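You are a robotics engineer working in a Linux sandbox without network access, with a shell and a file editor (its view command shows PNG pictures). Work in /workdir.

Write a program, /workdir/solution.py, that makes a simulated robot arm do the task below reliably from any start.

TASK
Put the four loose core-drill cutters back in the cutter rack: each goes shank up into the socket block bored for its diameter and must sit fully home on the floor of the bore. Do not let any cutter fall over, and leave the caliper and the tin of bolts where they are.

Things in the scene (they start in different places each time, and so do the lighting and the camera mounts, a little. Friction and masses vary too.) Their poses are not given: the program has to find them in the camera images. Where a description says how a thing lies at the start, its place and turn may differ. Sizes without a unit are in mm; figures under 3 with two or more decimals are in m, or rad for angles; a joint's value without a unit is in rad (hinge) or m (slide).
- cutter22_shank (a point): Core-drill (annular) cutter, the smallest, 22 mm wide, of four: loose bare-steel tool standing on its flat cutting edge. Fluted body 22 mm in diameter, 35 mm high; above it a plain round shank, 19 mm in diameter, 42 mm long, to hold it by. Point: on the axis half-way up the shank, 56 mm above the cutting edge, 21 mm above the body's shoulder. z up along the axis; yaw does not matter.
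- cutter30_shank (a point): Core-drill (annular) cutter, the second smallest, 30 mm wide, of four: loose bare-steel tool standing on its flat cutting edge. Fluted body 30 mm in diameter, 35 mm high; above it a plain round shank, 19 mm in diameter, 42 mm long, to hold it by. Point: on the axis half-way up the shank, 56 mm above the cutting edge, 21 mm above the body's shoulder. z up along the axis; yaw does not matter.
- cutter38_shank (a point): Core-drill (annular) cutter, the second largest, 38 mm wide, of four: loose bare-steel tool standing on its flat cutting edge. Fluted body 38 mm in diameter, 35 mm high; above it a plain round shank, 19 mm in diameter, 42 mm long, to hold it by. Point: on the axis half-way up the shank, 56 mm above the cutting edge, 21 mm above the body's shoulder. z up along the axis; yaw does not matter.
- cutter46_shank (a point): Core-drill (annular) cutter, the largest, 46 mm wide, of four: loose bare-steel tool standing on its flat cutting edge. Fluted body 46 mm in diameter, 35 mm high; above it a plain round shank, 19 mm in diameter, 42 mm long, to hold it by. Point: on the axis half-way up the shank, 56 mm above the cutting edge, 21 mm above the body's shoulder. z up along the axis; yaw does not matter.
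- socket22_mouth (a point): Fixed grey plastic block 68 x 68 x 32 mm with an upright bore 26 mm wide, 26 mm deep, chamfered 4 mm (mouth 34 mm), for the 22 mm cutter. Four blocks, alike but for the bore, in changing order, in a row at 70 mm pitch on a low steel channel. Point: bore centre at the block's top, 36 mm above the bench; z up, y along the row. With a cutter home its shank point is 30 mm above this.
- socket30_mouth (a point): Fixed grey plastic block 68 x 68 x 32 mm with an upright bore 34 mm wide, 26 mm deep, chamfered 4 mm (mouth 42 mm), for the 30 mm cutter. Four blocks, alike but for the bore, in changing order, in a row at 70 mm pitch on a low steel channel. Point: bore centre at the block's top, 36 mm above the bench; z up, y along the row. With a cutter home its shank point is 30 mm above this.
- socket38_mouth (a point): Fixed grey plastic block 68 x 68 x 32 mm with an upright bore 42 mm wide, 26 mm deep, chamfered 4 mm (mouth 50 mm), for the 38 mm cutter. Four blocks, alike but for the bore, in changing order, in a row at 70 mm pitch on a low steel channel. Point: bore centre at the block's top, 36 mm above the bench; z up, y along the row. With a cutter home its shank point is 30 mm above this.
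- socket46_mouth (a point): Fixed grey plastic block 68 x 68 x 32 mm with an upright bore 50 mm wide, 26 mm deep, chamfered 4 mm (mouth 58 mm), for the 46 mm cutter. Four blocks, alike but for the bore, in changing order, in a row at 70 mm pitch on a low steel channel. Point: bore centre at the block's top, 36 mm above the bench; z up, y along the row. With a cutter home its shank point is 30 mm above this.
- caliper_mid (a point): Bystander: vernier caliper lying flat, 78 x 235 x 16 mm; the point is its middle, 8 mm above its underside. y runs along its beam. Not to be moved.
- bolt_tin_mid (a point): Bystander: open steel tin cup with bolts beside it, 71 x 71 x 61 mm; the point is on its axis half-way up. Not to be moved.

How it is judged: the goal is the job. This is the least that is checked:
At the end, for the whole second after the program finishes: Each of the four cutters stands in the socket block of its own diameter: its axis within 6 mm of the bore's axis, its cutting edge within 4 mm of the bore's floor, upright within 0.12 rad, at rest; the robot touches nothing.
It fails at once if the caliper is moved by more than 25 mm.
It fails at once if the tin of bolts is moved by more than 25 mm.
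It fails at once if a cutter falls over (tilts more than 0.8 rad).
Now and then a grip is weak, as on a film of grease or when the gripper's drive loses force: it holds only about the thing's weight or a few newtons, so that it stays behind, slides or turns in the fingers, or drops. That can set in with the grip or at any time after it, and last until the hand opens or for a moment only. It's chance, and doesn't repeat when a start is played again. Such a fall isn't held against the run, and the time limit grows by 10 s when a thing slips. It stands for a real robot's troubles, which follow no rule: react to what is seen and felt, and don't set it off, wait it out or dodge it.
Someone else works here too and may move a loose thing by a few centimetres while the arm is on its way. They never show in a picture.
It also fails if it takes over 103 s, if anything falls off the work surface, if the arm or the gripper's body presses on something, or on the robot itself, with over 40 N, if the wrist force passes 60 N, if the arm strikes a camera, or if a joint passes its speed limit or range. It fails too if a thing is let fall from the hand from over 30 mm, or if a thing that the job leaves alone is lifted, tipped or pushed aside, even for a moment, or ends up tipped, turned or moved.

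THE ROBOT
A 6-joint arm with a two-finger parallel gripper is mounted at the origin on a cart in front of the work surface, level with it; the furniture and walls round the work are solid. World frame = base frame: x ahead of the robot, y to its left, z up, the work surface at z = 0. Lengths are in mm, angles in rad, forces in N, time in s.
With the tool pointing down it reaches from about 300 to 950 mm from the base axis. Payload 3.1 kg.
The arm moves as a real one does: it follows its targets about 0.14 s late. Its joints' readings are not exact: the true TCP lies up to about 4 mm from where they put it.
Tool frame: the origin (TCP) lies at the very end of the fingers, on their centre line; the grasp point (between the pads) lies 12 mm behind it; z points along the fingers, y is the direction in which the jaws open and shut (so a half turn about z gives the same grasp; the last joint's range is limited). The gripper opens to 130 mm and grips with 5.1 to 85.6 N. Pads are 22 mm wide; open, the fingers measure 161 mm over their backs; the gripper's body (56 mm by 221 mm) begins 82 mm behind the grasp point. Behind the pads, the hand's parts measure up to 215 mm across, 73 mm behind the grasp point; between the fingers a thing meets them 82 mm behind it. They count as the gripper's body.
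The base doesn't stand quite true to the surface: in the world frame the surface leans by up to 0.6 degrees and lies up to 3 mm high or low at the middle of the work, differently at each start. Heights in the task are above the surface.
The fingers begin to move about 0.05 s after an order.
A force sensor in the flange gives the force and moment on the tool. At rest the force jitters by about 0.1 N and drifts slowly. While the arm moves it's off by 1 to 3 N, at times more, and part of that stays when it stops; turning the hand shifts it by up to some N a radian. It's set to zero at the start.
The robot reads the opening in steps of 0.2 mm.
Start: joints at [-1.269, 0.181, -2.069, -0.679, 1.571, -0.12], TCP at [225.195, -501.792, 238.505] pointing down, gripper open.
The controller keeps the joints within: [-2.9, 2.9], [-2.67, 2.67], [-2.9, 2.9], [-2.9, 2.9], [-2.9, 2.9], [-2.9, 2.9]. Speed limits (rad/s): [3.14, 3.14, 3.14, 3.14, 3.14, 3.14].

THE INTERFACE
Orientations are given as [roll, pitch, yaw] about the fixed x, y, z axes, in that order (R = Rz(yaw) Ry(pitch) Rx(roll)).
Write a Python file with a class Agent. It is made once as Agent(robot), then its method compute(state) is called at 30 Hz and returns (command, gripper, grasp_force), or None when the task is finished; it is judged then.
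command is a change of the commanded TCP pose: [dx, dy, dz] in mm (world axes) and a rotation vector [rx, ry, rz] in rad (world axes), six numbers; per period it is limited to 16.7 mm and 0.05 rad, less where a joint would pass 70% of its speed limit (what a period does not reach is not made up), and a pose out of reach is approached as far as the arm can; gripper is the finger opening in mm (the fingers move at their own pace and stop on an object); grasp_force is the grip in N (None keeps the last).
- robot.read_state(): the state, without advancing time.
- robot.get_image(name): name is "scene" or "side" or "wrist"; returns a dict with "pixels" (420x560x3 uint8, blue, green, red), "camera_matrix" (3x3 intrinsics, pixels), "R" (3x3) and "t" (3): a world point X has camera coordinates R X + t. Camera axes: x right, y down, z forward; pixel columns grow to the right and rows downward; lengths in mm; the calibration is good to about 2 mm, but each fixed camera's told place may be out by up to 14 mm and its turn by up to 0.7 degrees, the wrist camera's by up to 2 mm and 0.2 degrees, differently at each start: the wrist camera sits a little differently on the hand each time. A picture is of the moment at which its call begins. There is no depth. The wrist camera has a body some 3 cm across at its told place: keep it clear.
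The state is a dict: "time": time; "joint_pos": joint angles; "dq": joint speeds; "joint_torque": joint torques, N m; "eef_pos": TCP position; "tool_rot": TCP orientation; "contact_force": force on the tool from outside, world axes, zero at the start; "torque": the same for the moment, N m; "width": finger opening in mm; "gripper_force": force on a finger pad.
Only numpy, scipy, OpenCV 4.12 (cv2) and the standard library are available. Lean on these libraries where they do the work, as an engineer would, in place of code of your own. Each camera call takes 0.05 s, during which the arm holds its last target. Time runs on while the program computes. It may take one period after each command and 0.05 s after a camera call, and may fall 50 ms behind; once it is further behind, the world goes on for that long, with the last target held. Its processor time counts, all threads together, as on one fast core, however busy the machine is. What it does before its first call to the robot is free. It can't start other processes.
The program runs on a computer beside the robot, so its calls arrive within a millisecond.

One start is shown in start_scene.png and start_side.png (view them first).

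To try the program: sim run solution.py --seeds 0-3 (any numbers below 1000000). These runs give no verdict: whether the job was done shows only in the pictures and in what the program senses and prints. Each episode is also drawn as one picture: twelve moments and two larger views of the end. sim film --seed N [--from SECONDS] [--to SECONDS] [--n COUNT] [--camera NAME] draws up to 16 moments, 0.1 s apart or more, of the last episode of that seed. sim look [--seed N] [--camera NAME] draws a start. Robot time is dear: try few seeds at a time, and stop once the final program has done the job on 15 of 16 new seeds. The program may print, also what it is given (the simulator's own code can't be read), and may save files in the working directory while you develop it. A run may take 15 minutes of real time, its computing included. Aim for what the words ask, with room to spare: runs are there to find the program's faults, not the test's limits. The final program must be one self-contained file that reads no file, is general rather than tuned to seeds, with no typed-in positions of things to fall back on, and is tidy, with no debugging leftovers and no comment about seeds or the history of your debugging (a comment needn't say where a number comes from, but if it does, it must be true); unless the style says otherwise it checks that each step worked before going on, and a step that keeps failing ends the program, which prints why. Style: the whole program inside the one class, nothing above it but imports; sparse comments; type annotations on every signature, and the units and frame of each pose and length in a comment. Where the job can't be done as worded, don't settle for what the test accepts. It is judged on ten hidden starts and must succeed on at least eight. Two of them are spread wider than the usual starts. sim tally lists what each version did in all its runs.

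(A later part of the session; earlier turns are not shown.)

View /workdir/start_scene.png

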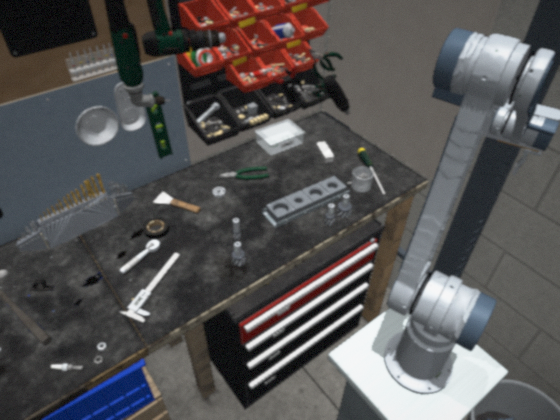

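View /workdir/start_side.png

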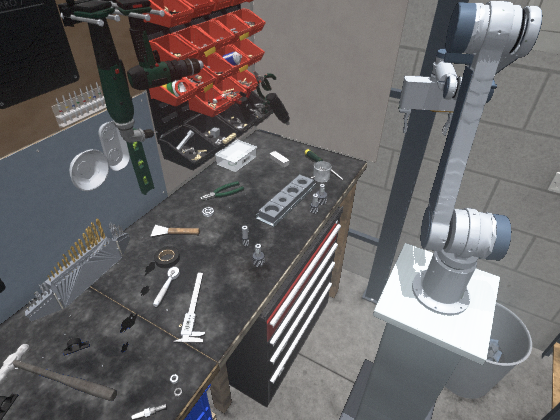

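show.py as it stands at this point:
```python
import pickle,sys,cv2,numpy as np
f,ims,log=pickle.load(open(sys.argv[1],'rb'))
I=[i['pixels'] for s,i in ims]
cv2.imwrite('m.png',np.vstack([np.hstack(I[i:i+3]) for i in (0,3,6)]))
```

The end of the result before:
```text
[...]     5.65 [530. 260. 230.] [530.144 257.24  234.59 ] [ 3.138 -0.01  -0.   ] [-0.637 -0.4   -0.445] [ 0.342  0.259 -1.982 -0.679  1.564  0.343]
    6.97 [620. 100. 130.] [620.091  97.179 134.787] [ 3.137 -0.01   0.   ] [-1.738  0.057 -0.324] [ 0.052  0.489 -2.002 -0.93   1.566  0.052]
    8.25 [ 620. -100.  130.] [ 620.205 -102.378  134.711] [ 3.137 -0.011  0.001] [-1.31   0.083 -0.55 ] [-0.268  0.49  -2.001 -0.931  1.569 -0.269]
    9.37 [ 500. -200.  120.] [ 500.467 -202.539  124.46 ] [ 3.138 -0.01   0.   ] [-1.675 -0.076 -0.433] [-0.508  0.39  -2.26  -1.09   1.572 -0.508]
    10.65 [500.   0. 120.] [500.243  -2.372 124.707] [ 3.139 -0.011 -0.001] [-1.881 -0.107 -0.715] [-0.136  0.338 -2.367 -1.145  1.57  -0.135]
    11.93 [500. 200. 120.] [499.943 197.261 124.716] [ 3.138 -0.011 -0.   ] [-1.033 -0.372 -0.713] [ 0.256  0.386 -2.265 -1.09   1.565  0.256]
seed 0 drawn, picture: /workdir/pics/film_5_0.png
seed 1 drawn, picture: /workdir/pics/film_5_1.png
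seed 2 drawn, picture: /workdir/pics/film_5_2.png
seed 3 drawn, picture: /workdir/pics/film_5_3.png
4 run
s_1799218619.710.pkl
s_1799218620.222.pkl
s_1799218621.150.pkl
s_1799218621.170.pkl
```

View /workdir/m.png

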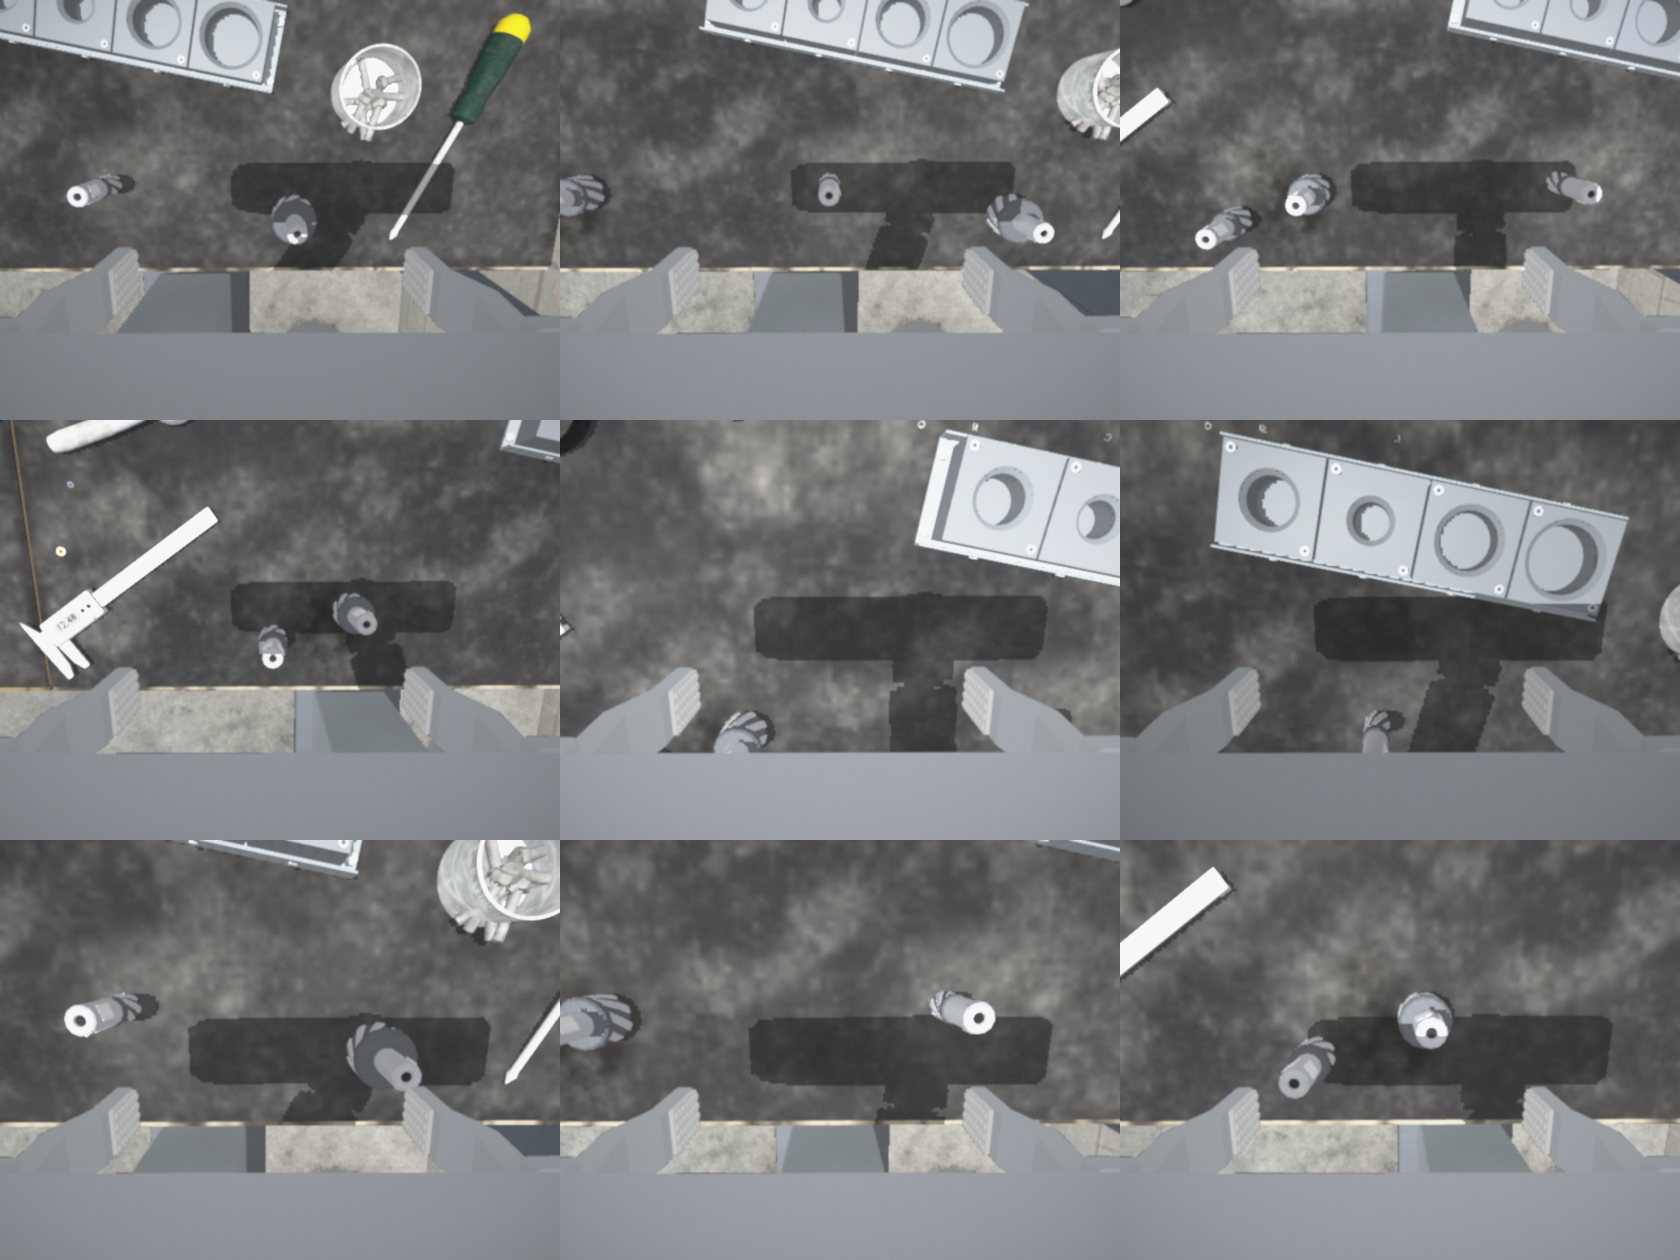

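```bash
cd /workdir; i=0; for f in data/s_*; do mv $f data/a$i.pkl; i=$((i+1)); done; for i in 1 2 3; do python3 show.py data/a$i.pkl; cp m.png m$i.png; done
python3 - <<'E'
import pickle,cv2,numpy as np
f,ims,log=pickle.load(open('data/a0.pkl','rb'))
I=[i['pixels'] for s,i in ims]
c=lambda im,x,y,w=100,h=100,k=4:cv2.resize(im[y:y+h,x:x+w],None,fx=k,fy=k,interpolation=cv2.INTER_CUBIC)
a=np.hstack([c(I[6],60,130),c(I[6],335,165),c(I[7],355,130),c(I[8],260,130)])
b=c(I[5],80,10,400,200)
cv2.imwrite('m.png',np.vstack([a,b]))
for st,p in log[:20]: print(st['time'],st['eef_pos'],p)
for s,i in ims[:2]:
    from scipy.spatial.transform import Rotation as Rot
    R=Rot.from_euler('xyz',s['tool_rot']).as_matrix()
    print(R.T@(-i['R'].T@i['t']-s['eef_pos']), i['R']@R)
E
```

View /workdir/m.png

View /workdir/m1.png

View /workdir/m2.png

View /workdir/m3.png

```text
0.0 [ 225.12690755 -499.04361142  233.93367626] None
0.1333 [ 225.14834253 -499.07156317  233.98948151] [ 225.50265744 -498.74899503  233.92882809]
0.1667 [ 225.14283224 -499.04925389  233.9540186 ] [ 226.60917607 -497.88140056  233.91455105]
0.2 [ 225.13774786 -499.05117152  233.95251155] [ 228.4153669  -496.46521005  233.89124636]
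0.2333 [ 225.14245607 -499.0547475   233.97925311] [ 230.8901334  -494.52480555  233.85931527]
0.2667 [ 225.25705829 -498.93766443  234.09313119] [ 234.00237901 -492.08456911  233.819159  ]
0.3 [ 225.77365496 -498.79728633  234.62945949] [ 237.7210072  -489.16888276  233.77117878]
0.3333 [ 228.10172271 -497.69994559  235.29909335] [ 242.01492142 -485.80212857  233.71577583]
0.3667 [ 230.75765434 -496.05808211  235.8642758 ] [ 246.85302513 -482.00868857  233.65335138]
0.4 [ 234.00665587 -493.81153007  236.24745452] [ 252.20422179 -477.81294481  233.58430667]
0.4333 [ 237.87535537 -490.9906383   236.55812463] [ 258.03741486 -473.23927934  233.50904292]
0.4667 [ 242.33268511 -487.69045682  236.78864424] [ 264.32150779 -468.3120742   233.42796135]
0.5 [ 247.31999071 -483.94736079  236.97295207] [ 271.02540404 -463.05571143  233.34146321]
0.5333 [ 252.73879997 -479.81674323  237.06533325] [ 278.11800707 -457.49457309  233.2499497 ]
0.5667 [ 258.59438557 -475.31007561  237.08565244] [ 285.56822034 -451.65304123  233.15382208]
0.6 [ 264.87775758 -470.44922605  237.04311273] [ 293.3449473  -445.55549787  233.05348155]
0.6333 [ 271.55796891 -465.26898753  236.97949161] [ 301.41709142 -439.22632508  232.94932936]
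0.6667 [ 278.61698016 -459.80724432  236.92224678] [ 309.75355614 -432.6899049   232.84176672]
0.7 [ 286.03055323 -454.05644611  236.84253115] [ 318.32324493 -425.97061937  232.73119487]
0.7333 [ 293.75799938 -448.06320221  236.76928186] [ 327.09506125 -419.09285055  232.61801504]
[  72.61524842    2.46971099 -178.56877896] [[-3.40064441e-04  9.99999941e-01  4.13060309e-05]
 [-9.70606686e-01 -3.20127673e-04 -2.40671061e-01]
 [-2.40671033e-01 -1.21935580e-04  9.70606737e-01]]
[  72.61525925    2.47526951 -178.56614015] [[-3.48734016e-04  9.99999938e-01  4.25702052e-05]
 [-9.70606112e-01 -3.28237873e-04 -2.40673363e-01]
 [-2.40673334e-01 -1.25249890e-04  9.70606167e-01]]
```

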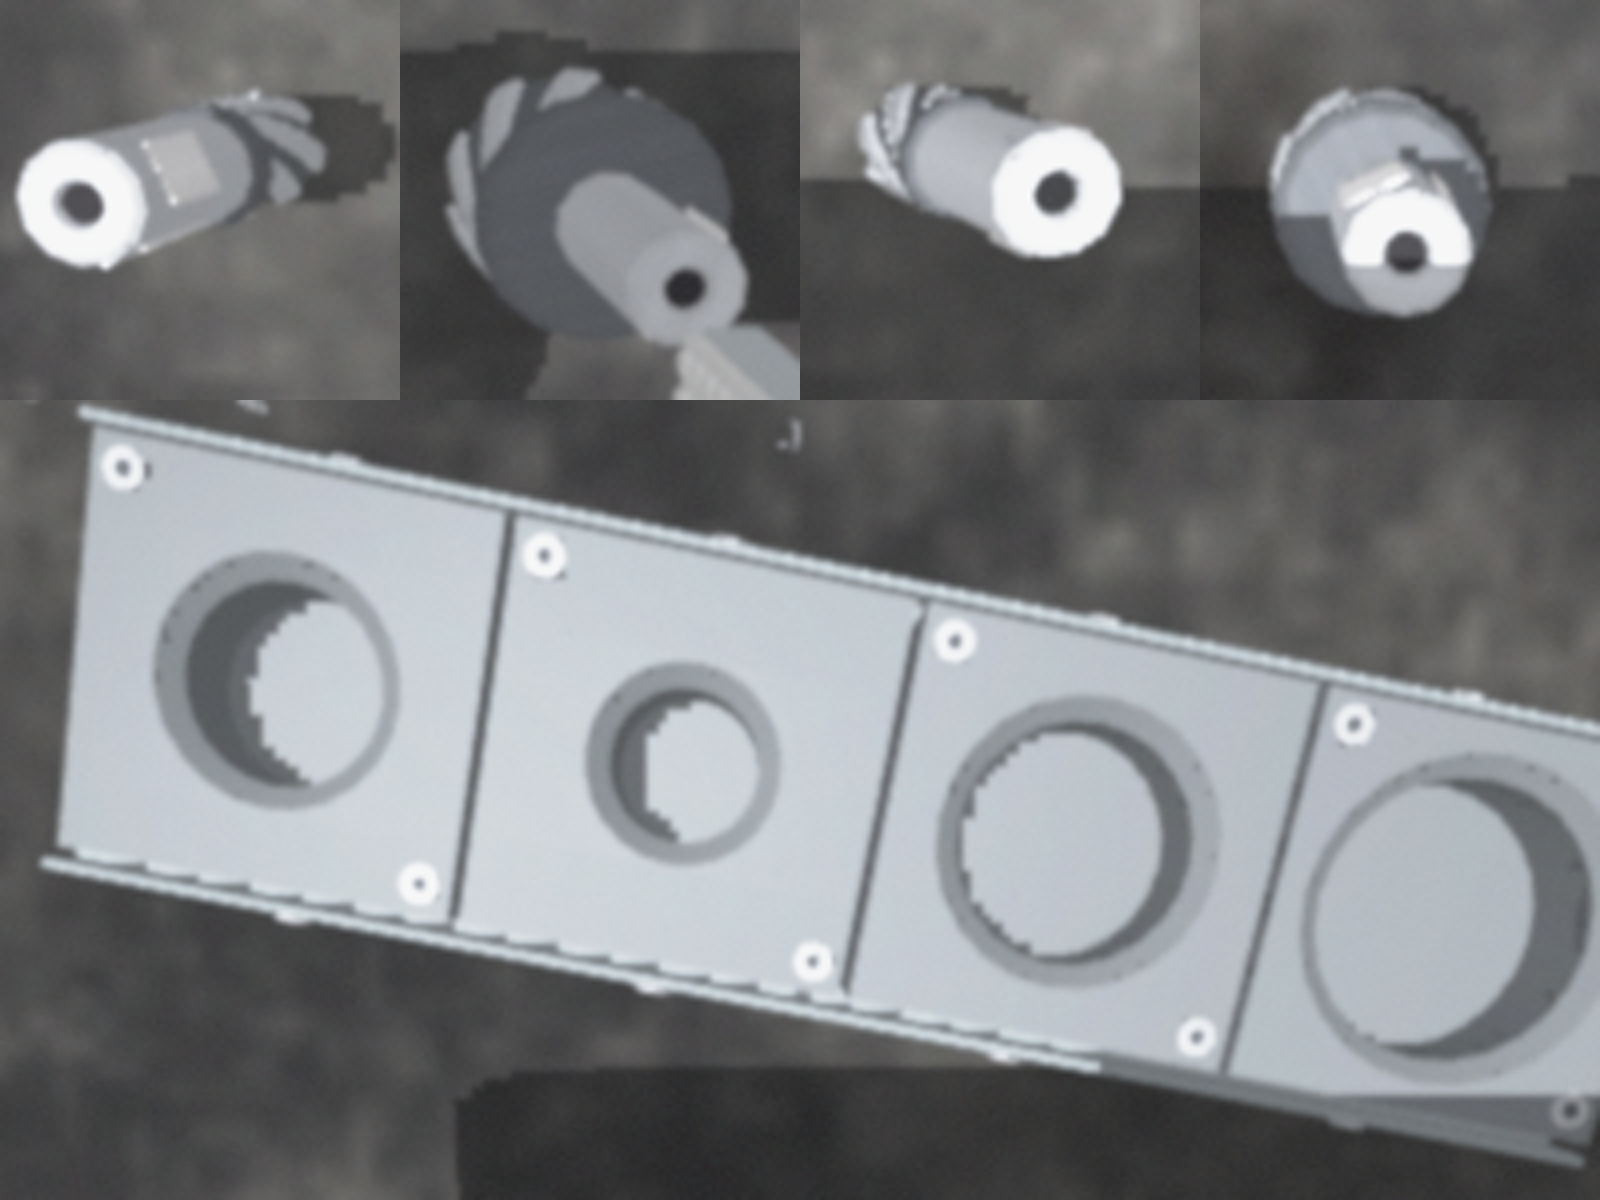

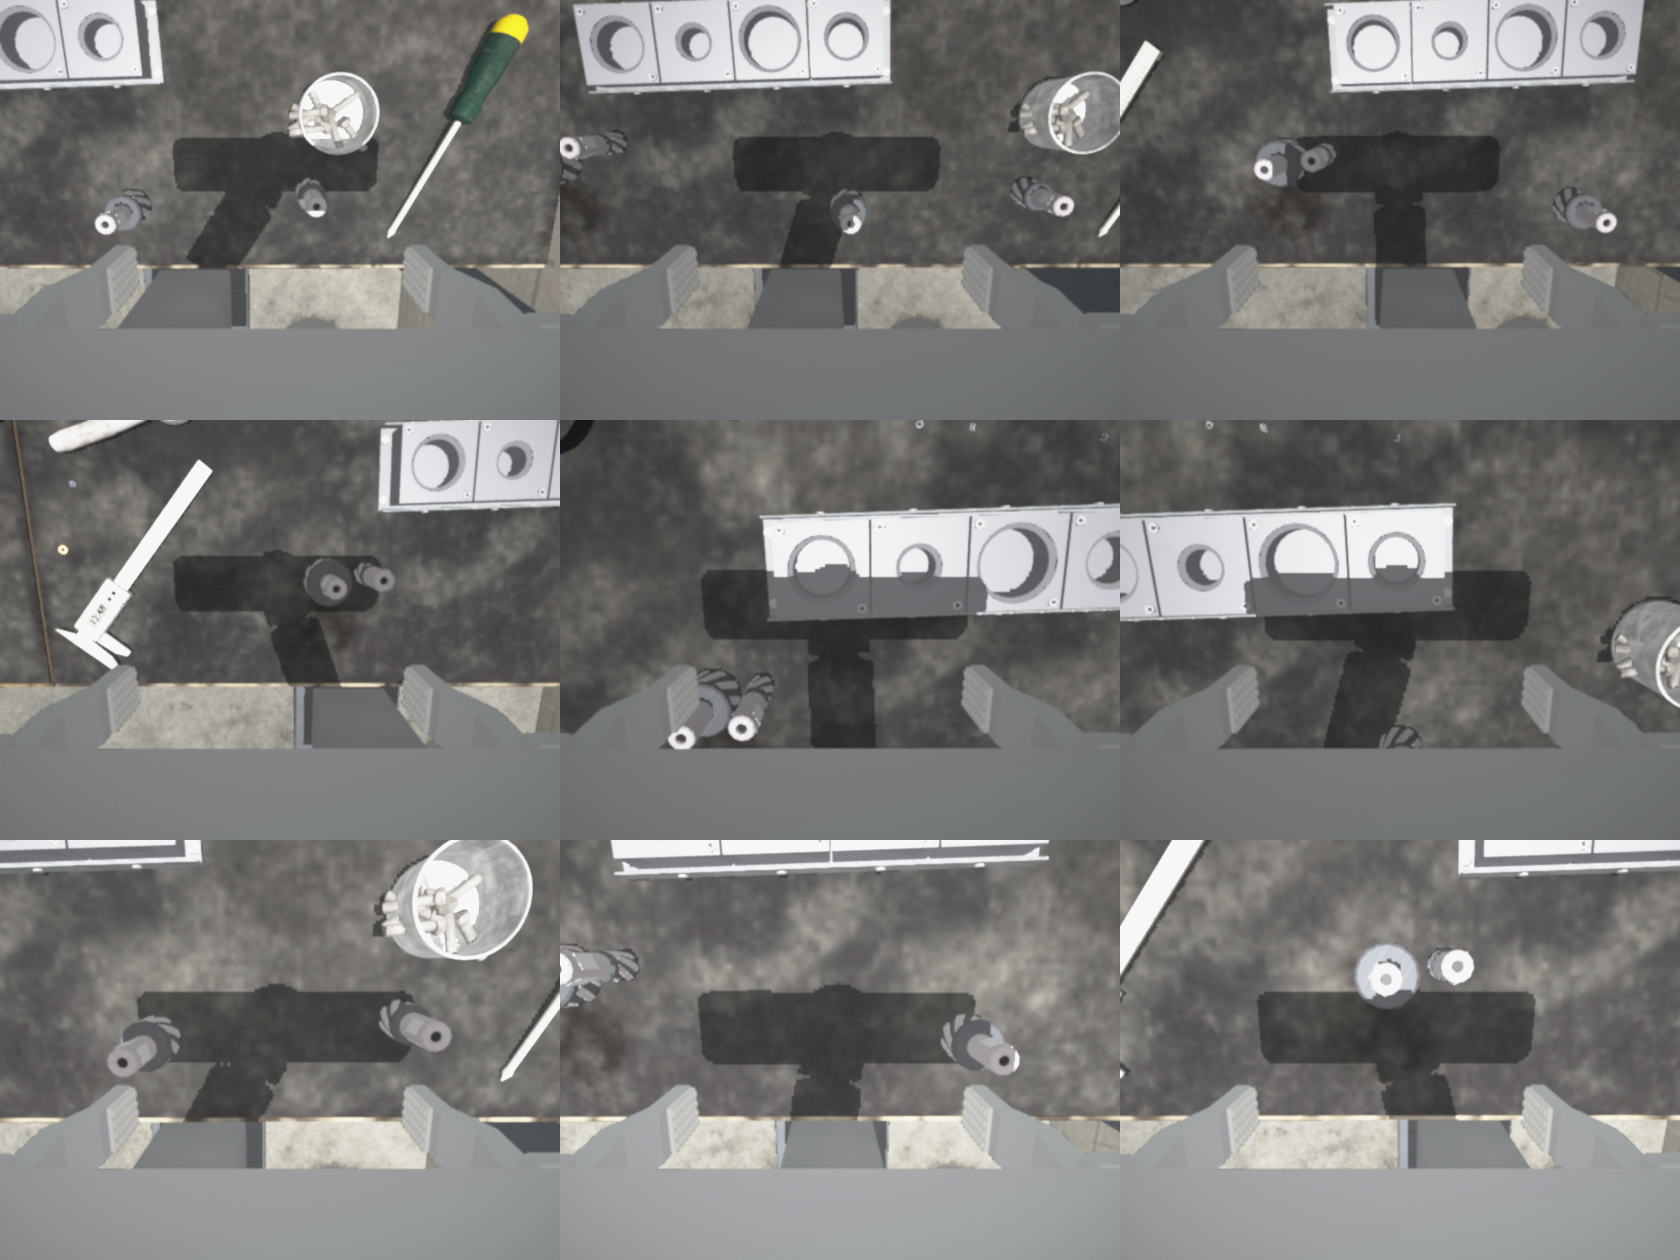

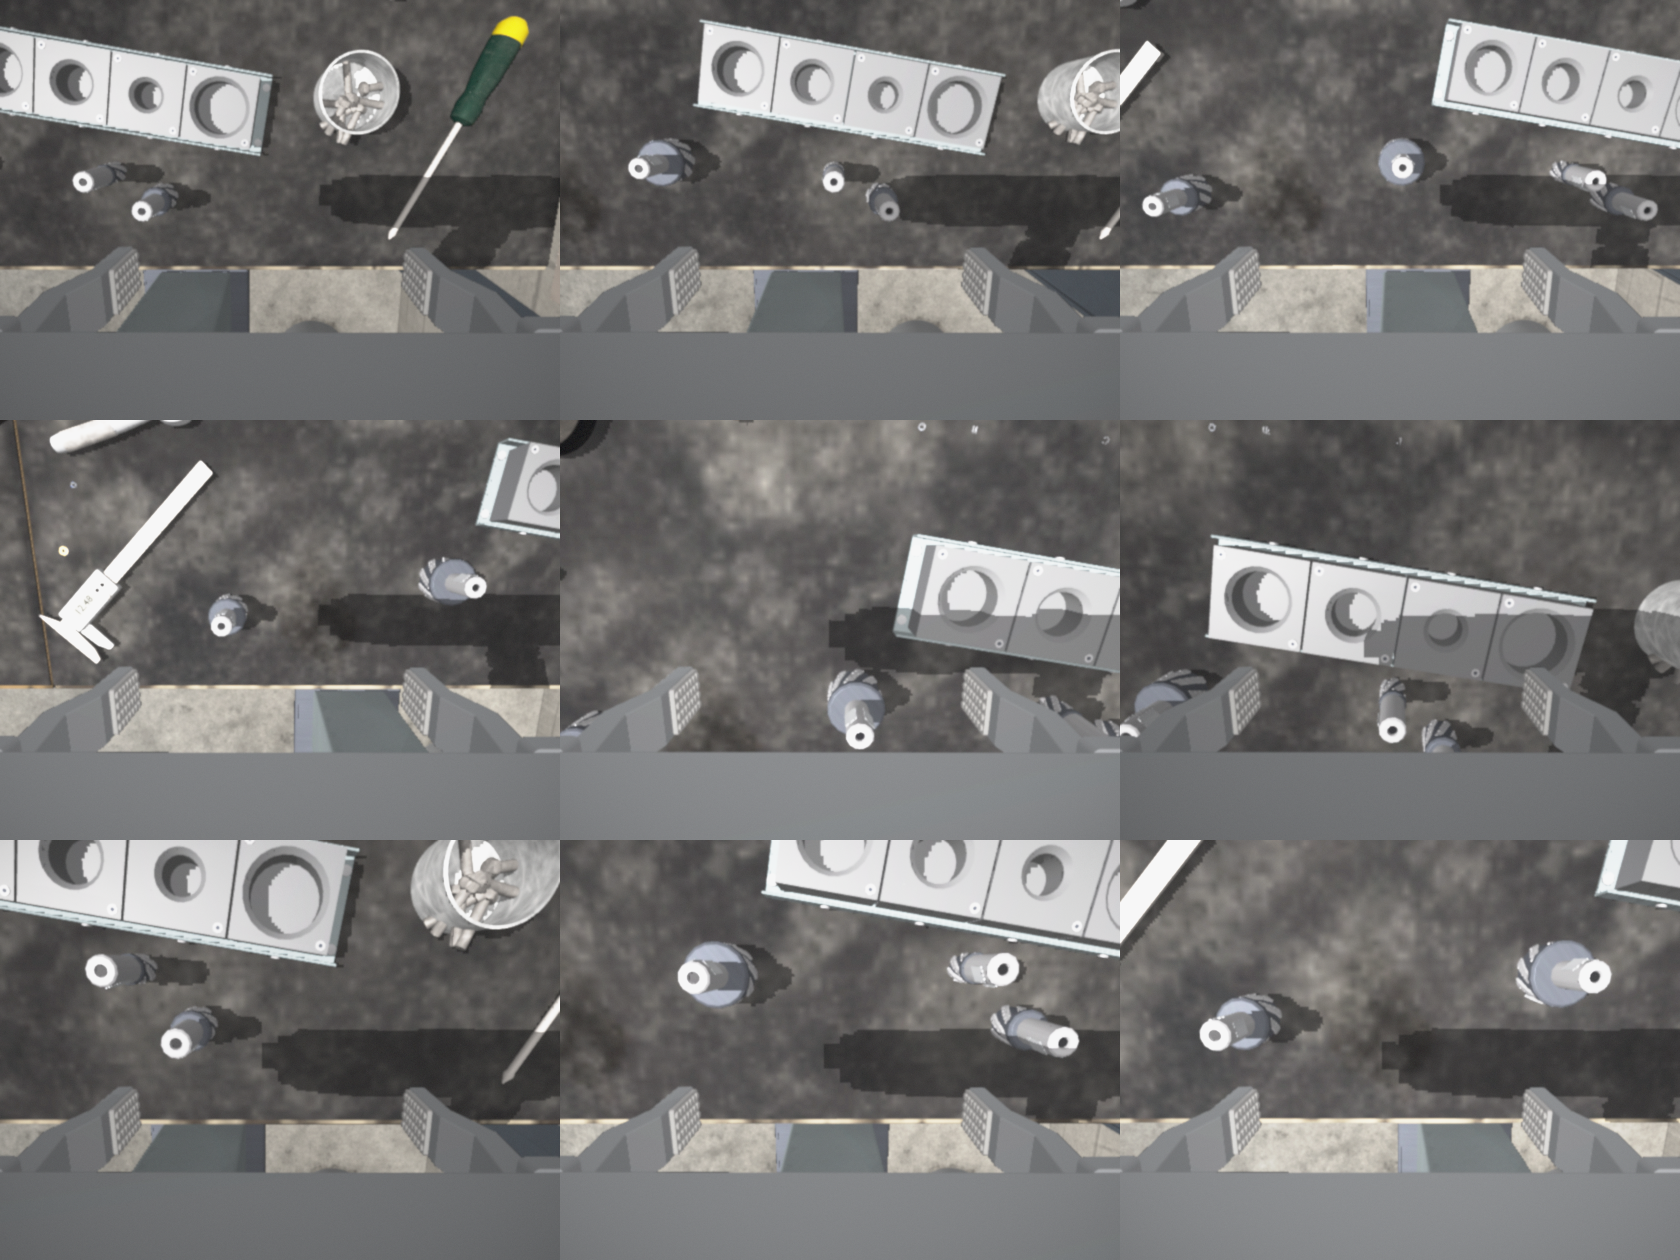

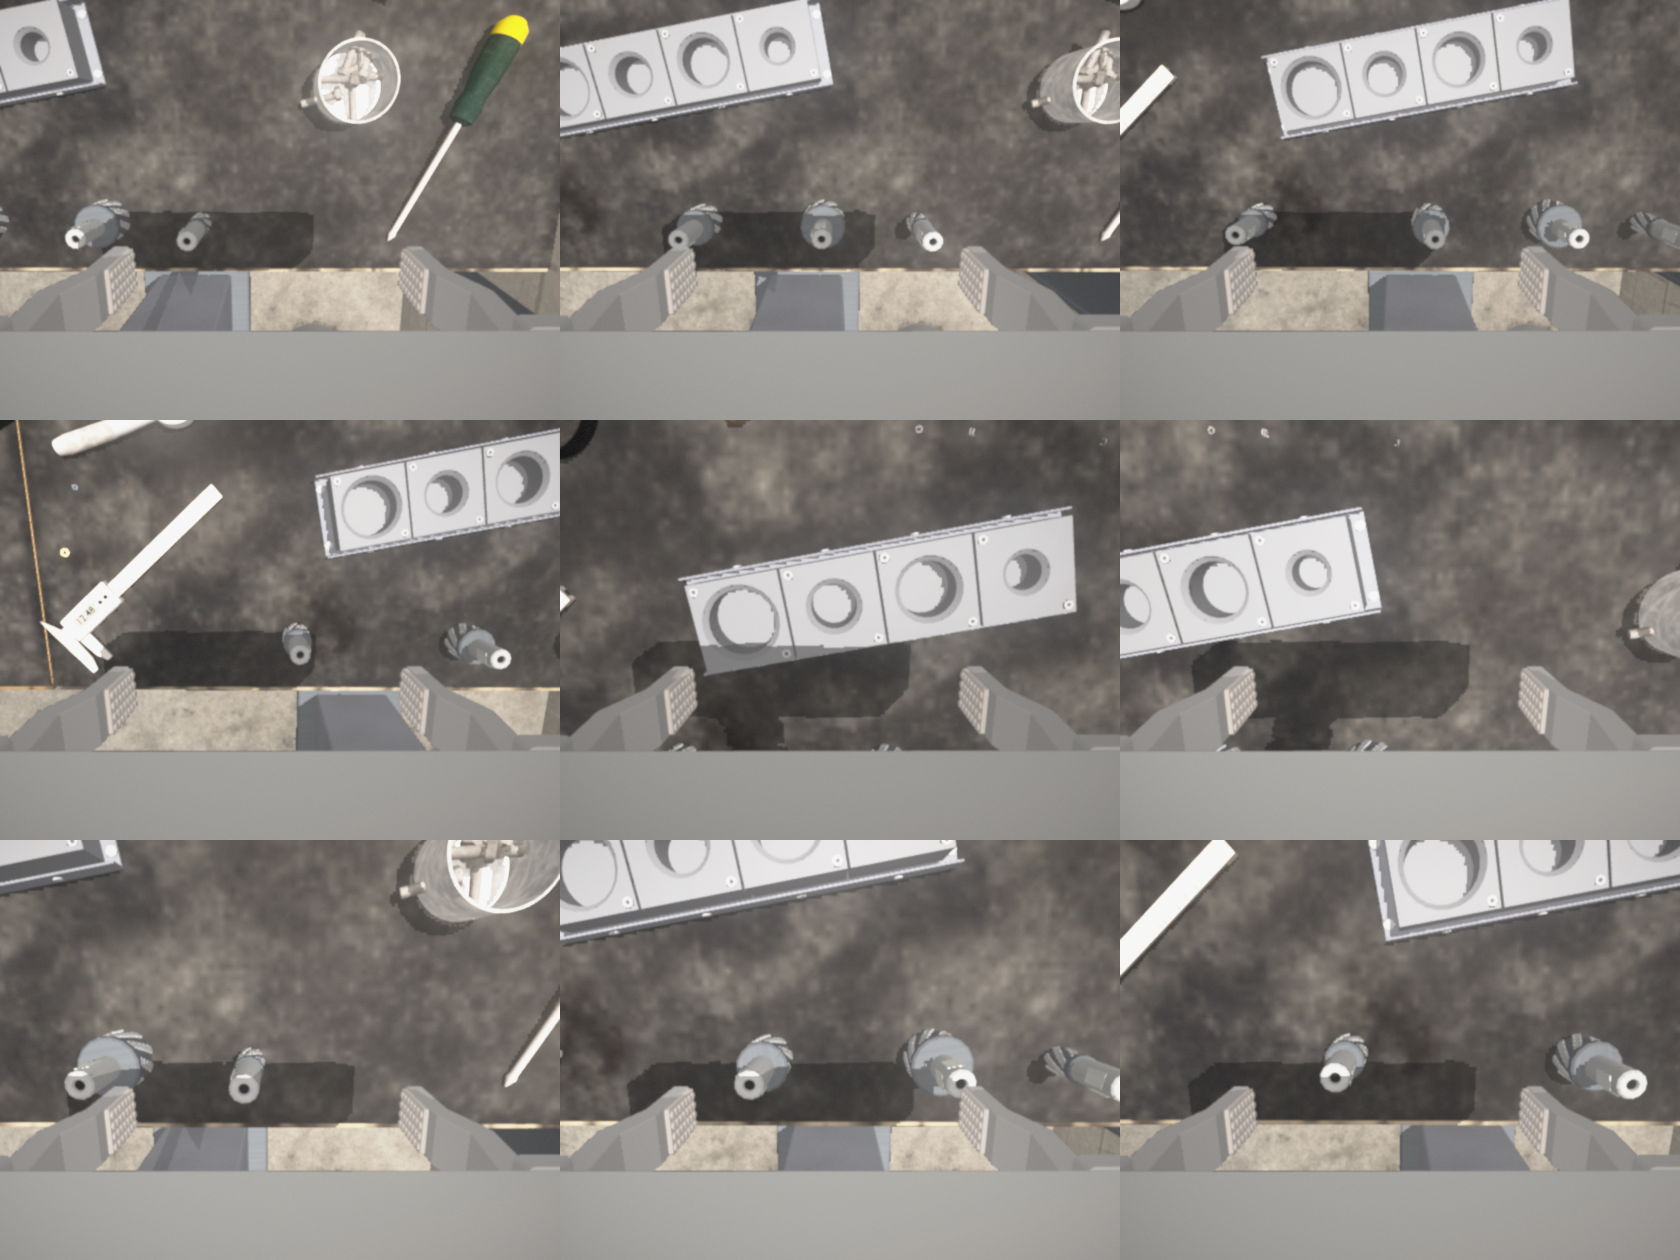

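```bash
cd /workdir; cat > proto.py <<'E'
import pickle,cv2,numpy as np,time
from scipy import ndimage as ndi
from scipy.optimize import least_squares
np.set_printoptions(precision=2,suppress=True,linewidth=160)
def mk(im):
    P=im['camera_matrix']@np.c_[im['R'],im['t']]
    g=cv2.cvtColor(im['pixels'],cv2.COLOR_BGR2GRAY).astype(np.float32)
    return dict(P=P,g=g,l=np.log(g+10),eye=-im['R'].T@im['t'],px=im['pixels'])
def proj(v,X):
    h=X@v['P'][:,:3].T+v['P'][:,3];return h[...,:2]/h[...,2:]
def rect(v,img,z,o,size,res):
    P=v['P'];H=np.c_[P[:,0]*res,P[:,1]*res,P@[o[0],o[1],z,1]]
    return cv2.warpPerspective(img,H,size,flags=cv2.WARP_INVERSE_MAP|cv2.INTER_LINEAR)
def tops(v,z=77):
    o=v['eye'][:2]-[230,330];size=(350,660)
    L=rect(v,v['l'],z,o,size,1.);ok=rect(v,np.pad(np.ones((322,560),np.float32),((0,98),(0,0))),z,o,size,1.)>.99
    ok=cv2.erode(ok.astype(np.uint8),np.ones((19,19)))>0
    L=cv2.GaussianBlur(L,(0,0),.7)
    def sh(r,a): return cv2.warpAffine(L,np.float32([[1,0,r*np.cos(a)],[0,1,r*np.sin(a)]]),size,flags=cv2.WARP_INVERSE_MAP|cv2.INTER_LINEAR)
    hole=cv2.blur(L,(3,3));A=np.arange(12)*np.pi/6
    ring=np.array([np.minimum(sh(5.3,a),sh(7.3,a)) for a in A]);out=np.array([sh(12,a) for a in A])
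    c1=(ring-hole).min(0);c2=np.clip((ring-out)/.3,-1,1).mean(0)
    S=np.clip(c1/.3,0,1)**.5*np.clip(c2,0,1)*ok
    S=cv2.GaussianBlur(S,(0,0),.8)
    r,c=np.nonzero((S==cv2.dilate(S,np.ones((15,15))))&(S>.04))
    return [(o[0]+j,o[1]+i,S[i,j],c1[i,j],c2[i,j]) for i,j in zip(r,c)]
if __name__=='__main__':
  for k in range(4):
    f,ims,log=pickle.load(open(f'data/a{k}.pkl','rb'))
    print('---',k)
    for s,im in ims:
        v=mk(im);t=time.process_time();d=tops(v);print(round(time.process_time()-t,3),' | '.join('%d %d %.2f (%.2f %.2f)'%x for x in sorted(d,key=lambda x:-x[2])))
  # overhead obstacles
  P=[f[n]['camera_matrix']@np.c_[f[n]['R'],f[n]['t']] for n in('scene','side')]
  f=pickle.load(open('data/a0.pkl','rb'))[0];P=[f[n]['camera_matrix']@np.c_[f[n]['R'],f[n]['t']] for n in('scene','side')]
  for a,b in [((225,38),(199,65)),((163,101),(153,134)),((328,30),(263,52)),((348,108),(287,120))]:
      X=cv2.triangulatePoints(P[0],P[1],np.float64(a),np.float64(b));print((X[:3]/X[3]).ravel())
E
python3 proto.py
```

```text
--- 0
0.352 535 -88 0.97 (0.97 1.00) | 500 -286 0.66 (0.69 0.72) | 684 -277 0.14 (0.08 0.49) | 632 -415 0.09 (0.04 0.34) | 457 -142 0.06 (0.03 0.31) | 625 -493 0.05 (0.03 0.25) | 606 -367 0.05 (0.02 0.23) | 684 -266 0.05 (0.05 0.47) | 458 -256 0.05 (0.02 0.33) | 583 -38 0.04 (0.04 0.33) | 483 -239 0.04 (0.02 0.24)
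0.099 501 -288 0.97 (0.99 1.00) | 537 -91 0.80 (0.93 0.83) | 576 -155 0.08 (0.06 0.23) | 647 -316 0.05 (0.07 0.19) | 518 -276 0.05 (0.09 0.14) | 528 -251 0.05 (0.03 0.51) | 535 -262 0.05 (0.20 0.09) | 533 124 0.05 (0.05 0.33) | 679 0 0.04 (0.04 0.38) | 459 -20 0.04 (0.04 0.16)
0.088 495 257 0.95 (0.88 1.00) | 527 172 0.90 (0.81 0.94) | 537 -93 0.62 (0.91 0.71) | 585 289 0.05 (0.08 0.13) | 685 227 0.05 (0.02 0.22)
0.087 528 170 0.71 (0.90 0.77) | 496 255 0.70 (0.59 0.73) | 535 435 0.05 (0.12 0.13) | 585 318 0.05 (0.08 0.13)
0.093 
0.09 718 -125 0.06 (0.11 0.24) | 684 -56 0.04 (0.05 0.26) | 674 -116 0.04 (0.08 0.20)
0.097 537 -90 0.95 (0.92 1.00) | 502 -287 0.58 (0.98 0.65) | 539 -147 0.05 (0.05 0.18) | 607 -336 0.05 (0.07 0.12)
0.086 537 -92 0.94 (1.05 0.98) | 579 6 0.04 (0.04 0.21) | 624 21 0.04 (0.03 0.22)
0.096 528 171 0.85 (0.72 0.91) | 497 256 0.68 (1.04 0.74) | 463 254 0.08 (0.04 0.28) | 462 267 0.06 (0.08 0.19) | 580 299 0.05 (0.06 0.17) | 580 54 0.05 (0.04 0.22) | 622 267 0.04 (0.07 0.10) | 539 251 0.04 (0.05 0.14)
--- 1
0.127 509 -111 0.96 (0.75 1.00) | 525 -304 0.61 (0.83 0.67) | 515 -146 0.13 (0.14 0.25) | 582 -322 0.11 (0.13 0.27) | 584 -40 0.08 (0.04 0.28) | 474 -175 0.06 (0.05 0.21) | 633 -413 0.05 (0.03 0.37)
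0.102 526 -303 0.96 (0.88 1.00) | 511 -110 0.69 (0.40 0.79) | 593 -290 0.20 (0.11 0.57) | 598 -143 0.08 (0.05 0.24) | 604 -288 0.07 (0.17 0.13) | 550 -259 0.05 (0.15 0.12) | 584 98 0.04 (0.04 0.17) | 598 -13 0.04 (0.02 0.20)
0.1 510 -110 0.97 (0.92 1.00) | 559 198 0.85 (0.40 1.00) | 567 156 0.75 (0.79 0.80) | 598 19 0.05 (0.02 0.24) | 586 286 0.05 (0.07 0.13)
0.101 567 157 0.76 (0.82 0.85) | 560 199 0.76 (0.75 0.82) | 557 394 0.08 (0.07 0.29) | 540 8 0.04 (0.02 0.35)
0.107 568 156 0.85 (0.69 0.99) | 604 162 0.06 (0.20 0.14) | 609 31 0.04 (0.03 0.21)
0.098 620 -142 0.08 (0.07 0.28) | 634 -257 0.05 (0.05 0.18)
0.098 527 -303 0.73 (0.93 0.80) | 511 -112 0.64 (0.94 0.72) | 588 -297 0.17 (0.13 0.31) | 537 -276 0.04 (0.02 0.43)
0.096 511 -110 0.66 (0.92 0.76) | 563 110 0.05 (0.09 0.21) | 555 135 0.05 (0.10 0.12) | 580 6 0.04 (0.04 0.23)
0.097 567 157 0.82 (0.32 1.00) | 560 199 0.48 (0.22 0.72) | 570 193 0.10 (0.09 0.38) | 465 266 0.07 (0.06 0.24) | 581 321 0.07 (0.03 0.26) | 468 122 0.07 (0.21 0.10) | 581 298 0.05 (0.06 0.18) | 498 263 0.04 (0.03 0.22) | 580 57 0.04 (0.03 0.23)
--- 2
0.111 521 -145 0.95 (0.73 1.00) | 548 -95 0.93 (0.62 1.00) | 444 -34 0.06 (0.07 0.21) | 631 -415 0.06 (0.04 0.24) | 583 -40 0.05 (0.04 0.22) | 684 -117 0.05 (0.02 0.29) | 621 -324 0.04 (0.05 0.23) | 459 -257 0.04 (0.02 0.28)
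0.095 549 -95 0.98 (0.92 1.00) | 561 76 0.93 (0.57 1.00) | 522 -145 0.92 (0.98 0.99) | 607 -311 0.07 (0.08 0.24) | 685 -86 0.06 (0.03 0.29)
0.108 522 -145 0.94 (0.98 0.98) | 561 77 0.93 (0.83 1.00) | 526 302 0.91 (0.56 1.00) | 549 -95 0.89 (0.71 0.97) | 685 -53 0.06 (0.03 0.30) | 586 310 0.06 (0.04 0.31) | 585 286 0.05 (0.08 0.15) | 686 190 0.04 (0.04 0.18) | 662 278 0.04 (0.09 0.22)
0.098 527 302 0.94 (0.77 1.00) | 562 76 0.91 (1.02 0.95) | 565 405 0.08 (0.15 0.24) | 550 420 0.06 (0.10 0.13) | 586 317 0.05 (0.07 0.14)
0.101 567 264 0.06 (0.14 0.27)
0.095 568 -103 0.58 (0.83 1.00) | 586 41 0.08 (0.19 0.17) | 569 66 0.06 (0.06 0.20) | 594 -282 0.05 (0.01 0.36)
0.094 523 -145 0.95 (0.80 1.00) | 566 -105 0.88 (0.47 1.00) | 588 -178 0.04 (0.12 0.19)
0.113 524 -144 0.92 (0.75 0.98) | 567 -103 0.87 (1.10 0.90) | 562 77 0.84 (0.45 0.97) | 582 140 0.08 (0.04 0.41) | 579 6 0.05 (0.03 0.23) | 546 -86 0.04 (0.05 0.18)
0.114 527 302 0.90 (0.48 1.00) | 562 77 0.85 (1.06 0.89) | 464 254 0.08 (0.04 0.30) | 463 267 0.06 (0.08 0.21) | 580 298 0.06 (0.07 0.19) | 466 121 0.05 (0.07 0.16) | 579 56 0.05 (0.03 0.24) | 455 28 0.04 (0.02 0.49)
--- 3
0.127 497 -82 0.91 (0.66 0.98) | 495 -184 0.88 (0.87 0.95) | 526 -115 0.13 (0.07 0.51) | 584 -38 0.08 (0.05 0.35) | 547 -140 0.04 (0.06 0.13)
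0.116 495 -186 0.96 (0.83 1.00) | 498 -83 0.81 (0.88 0.87) | 497 48 0.65 (0.95 0.73) | 651 -304 0.06 (0.06 0.32) | 653 -314 0.04 (0.11 0.10)
0.114 498 -84 0.97 (0.84 1.00) | 502 231 0.78 (0.82 0.86) | 497 47 0.78 (0.83 0.85) | 530 -57 0.12 (0.13 0.25) | 586 288 0.06 (0.09 0.15) | 586 312 0.05 (0.05 0.28) | 687 192 0.04 (0.03 0.18)
0.113 497 46 0.97 (0.89 1.00) | 502 231 0.86 (0.79 0.92) | 556 404 0.09 (0.12 0.28) | 542 420 0.05 (0.18 0.13) | 534 490 0.05 (0.01 0.34) | 567 484 0.05 (0.02 0.30) | 532 389 0.04 (0.02 0.19)
0.115 
0.115 656 -86 0.07 (0.08 0.42) | 750 -182 0.05 (0.04 0.27)
0.116 496 -185 0.83 (1.01 0.86) | 499 -83 0.78 (0.93 0.83) | 464 -129 0.07 (0.05 0.30) | 546 -135 0.04 (0.05 0.16) | 526 -113 0.04 (0.04 0.36)
0.116 498 48 0.87 (1.01 0.93) | 498 -83 0.57 (0.70 0.64) | 530 -66 0.04 (0.05 0.22) | 625 21 0.04 (0.02 0.49)
0.117 498 47 0.98 (0.90 1.00) | 502 232 0.96 (0.97 1.00) | 462 266 0.08 (0.08 0.20) | 581 299 0.05 (0.05 0.16) | 461 278 0.05 (0.04 0.17) | 462 253 0.04 (0.02 0.33)
[ 958.93 -152.98  438.32]
[1017.61   67.    269.39]
[ 981.37 -615.21  337.66]
[ 895.33 -676.96    9.76]
```

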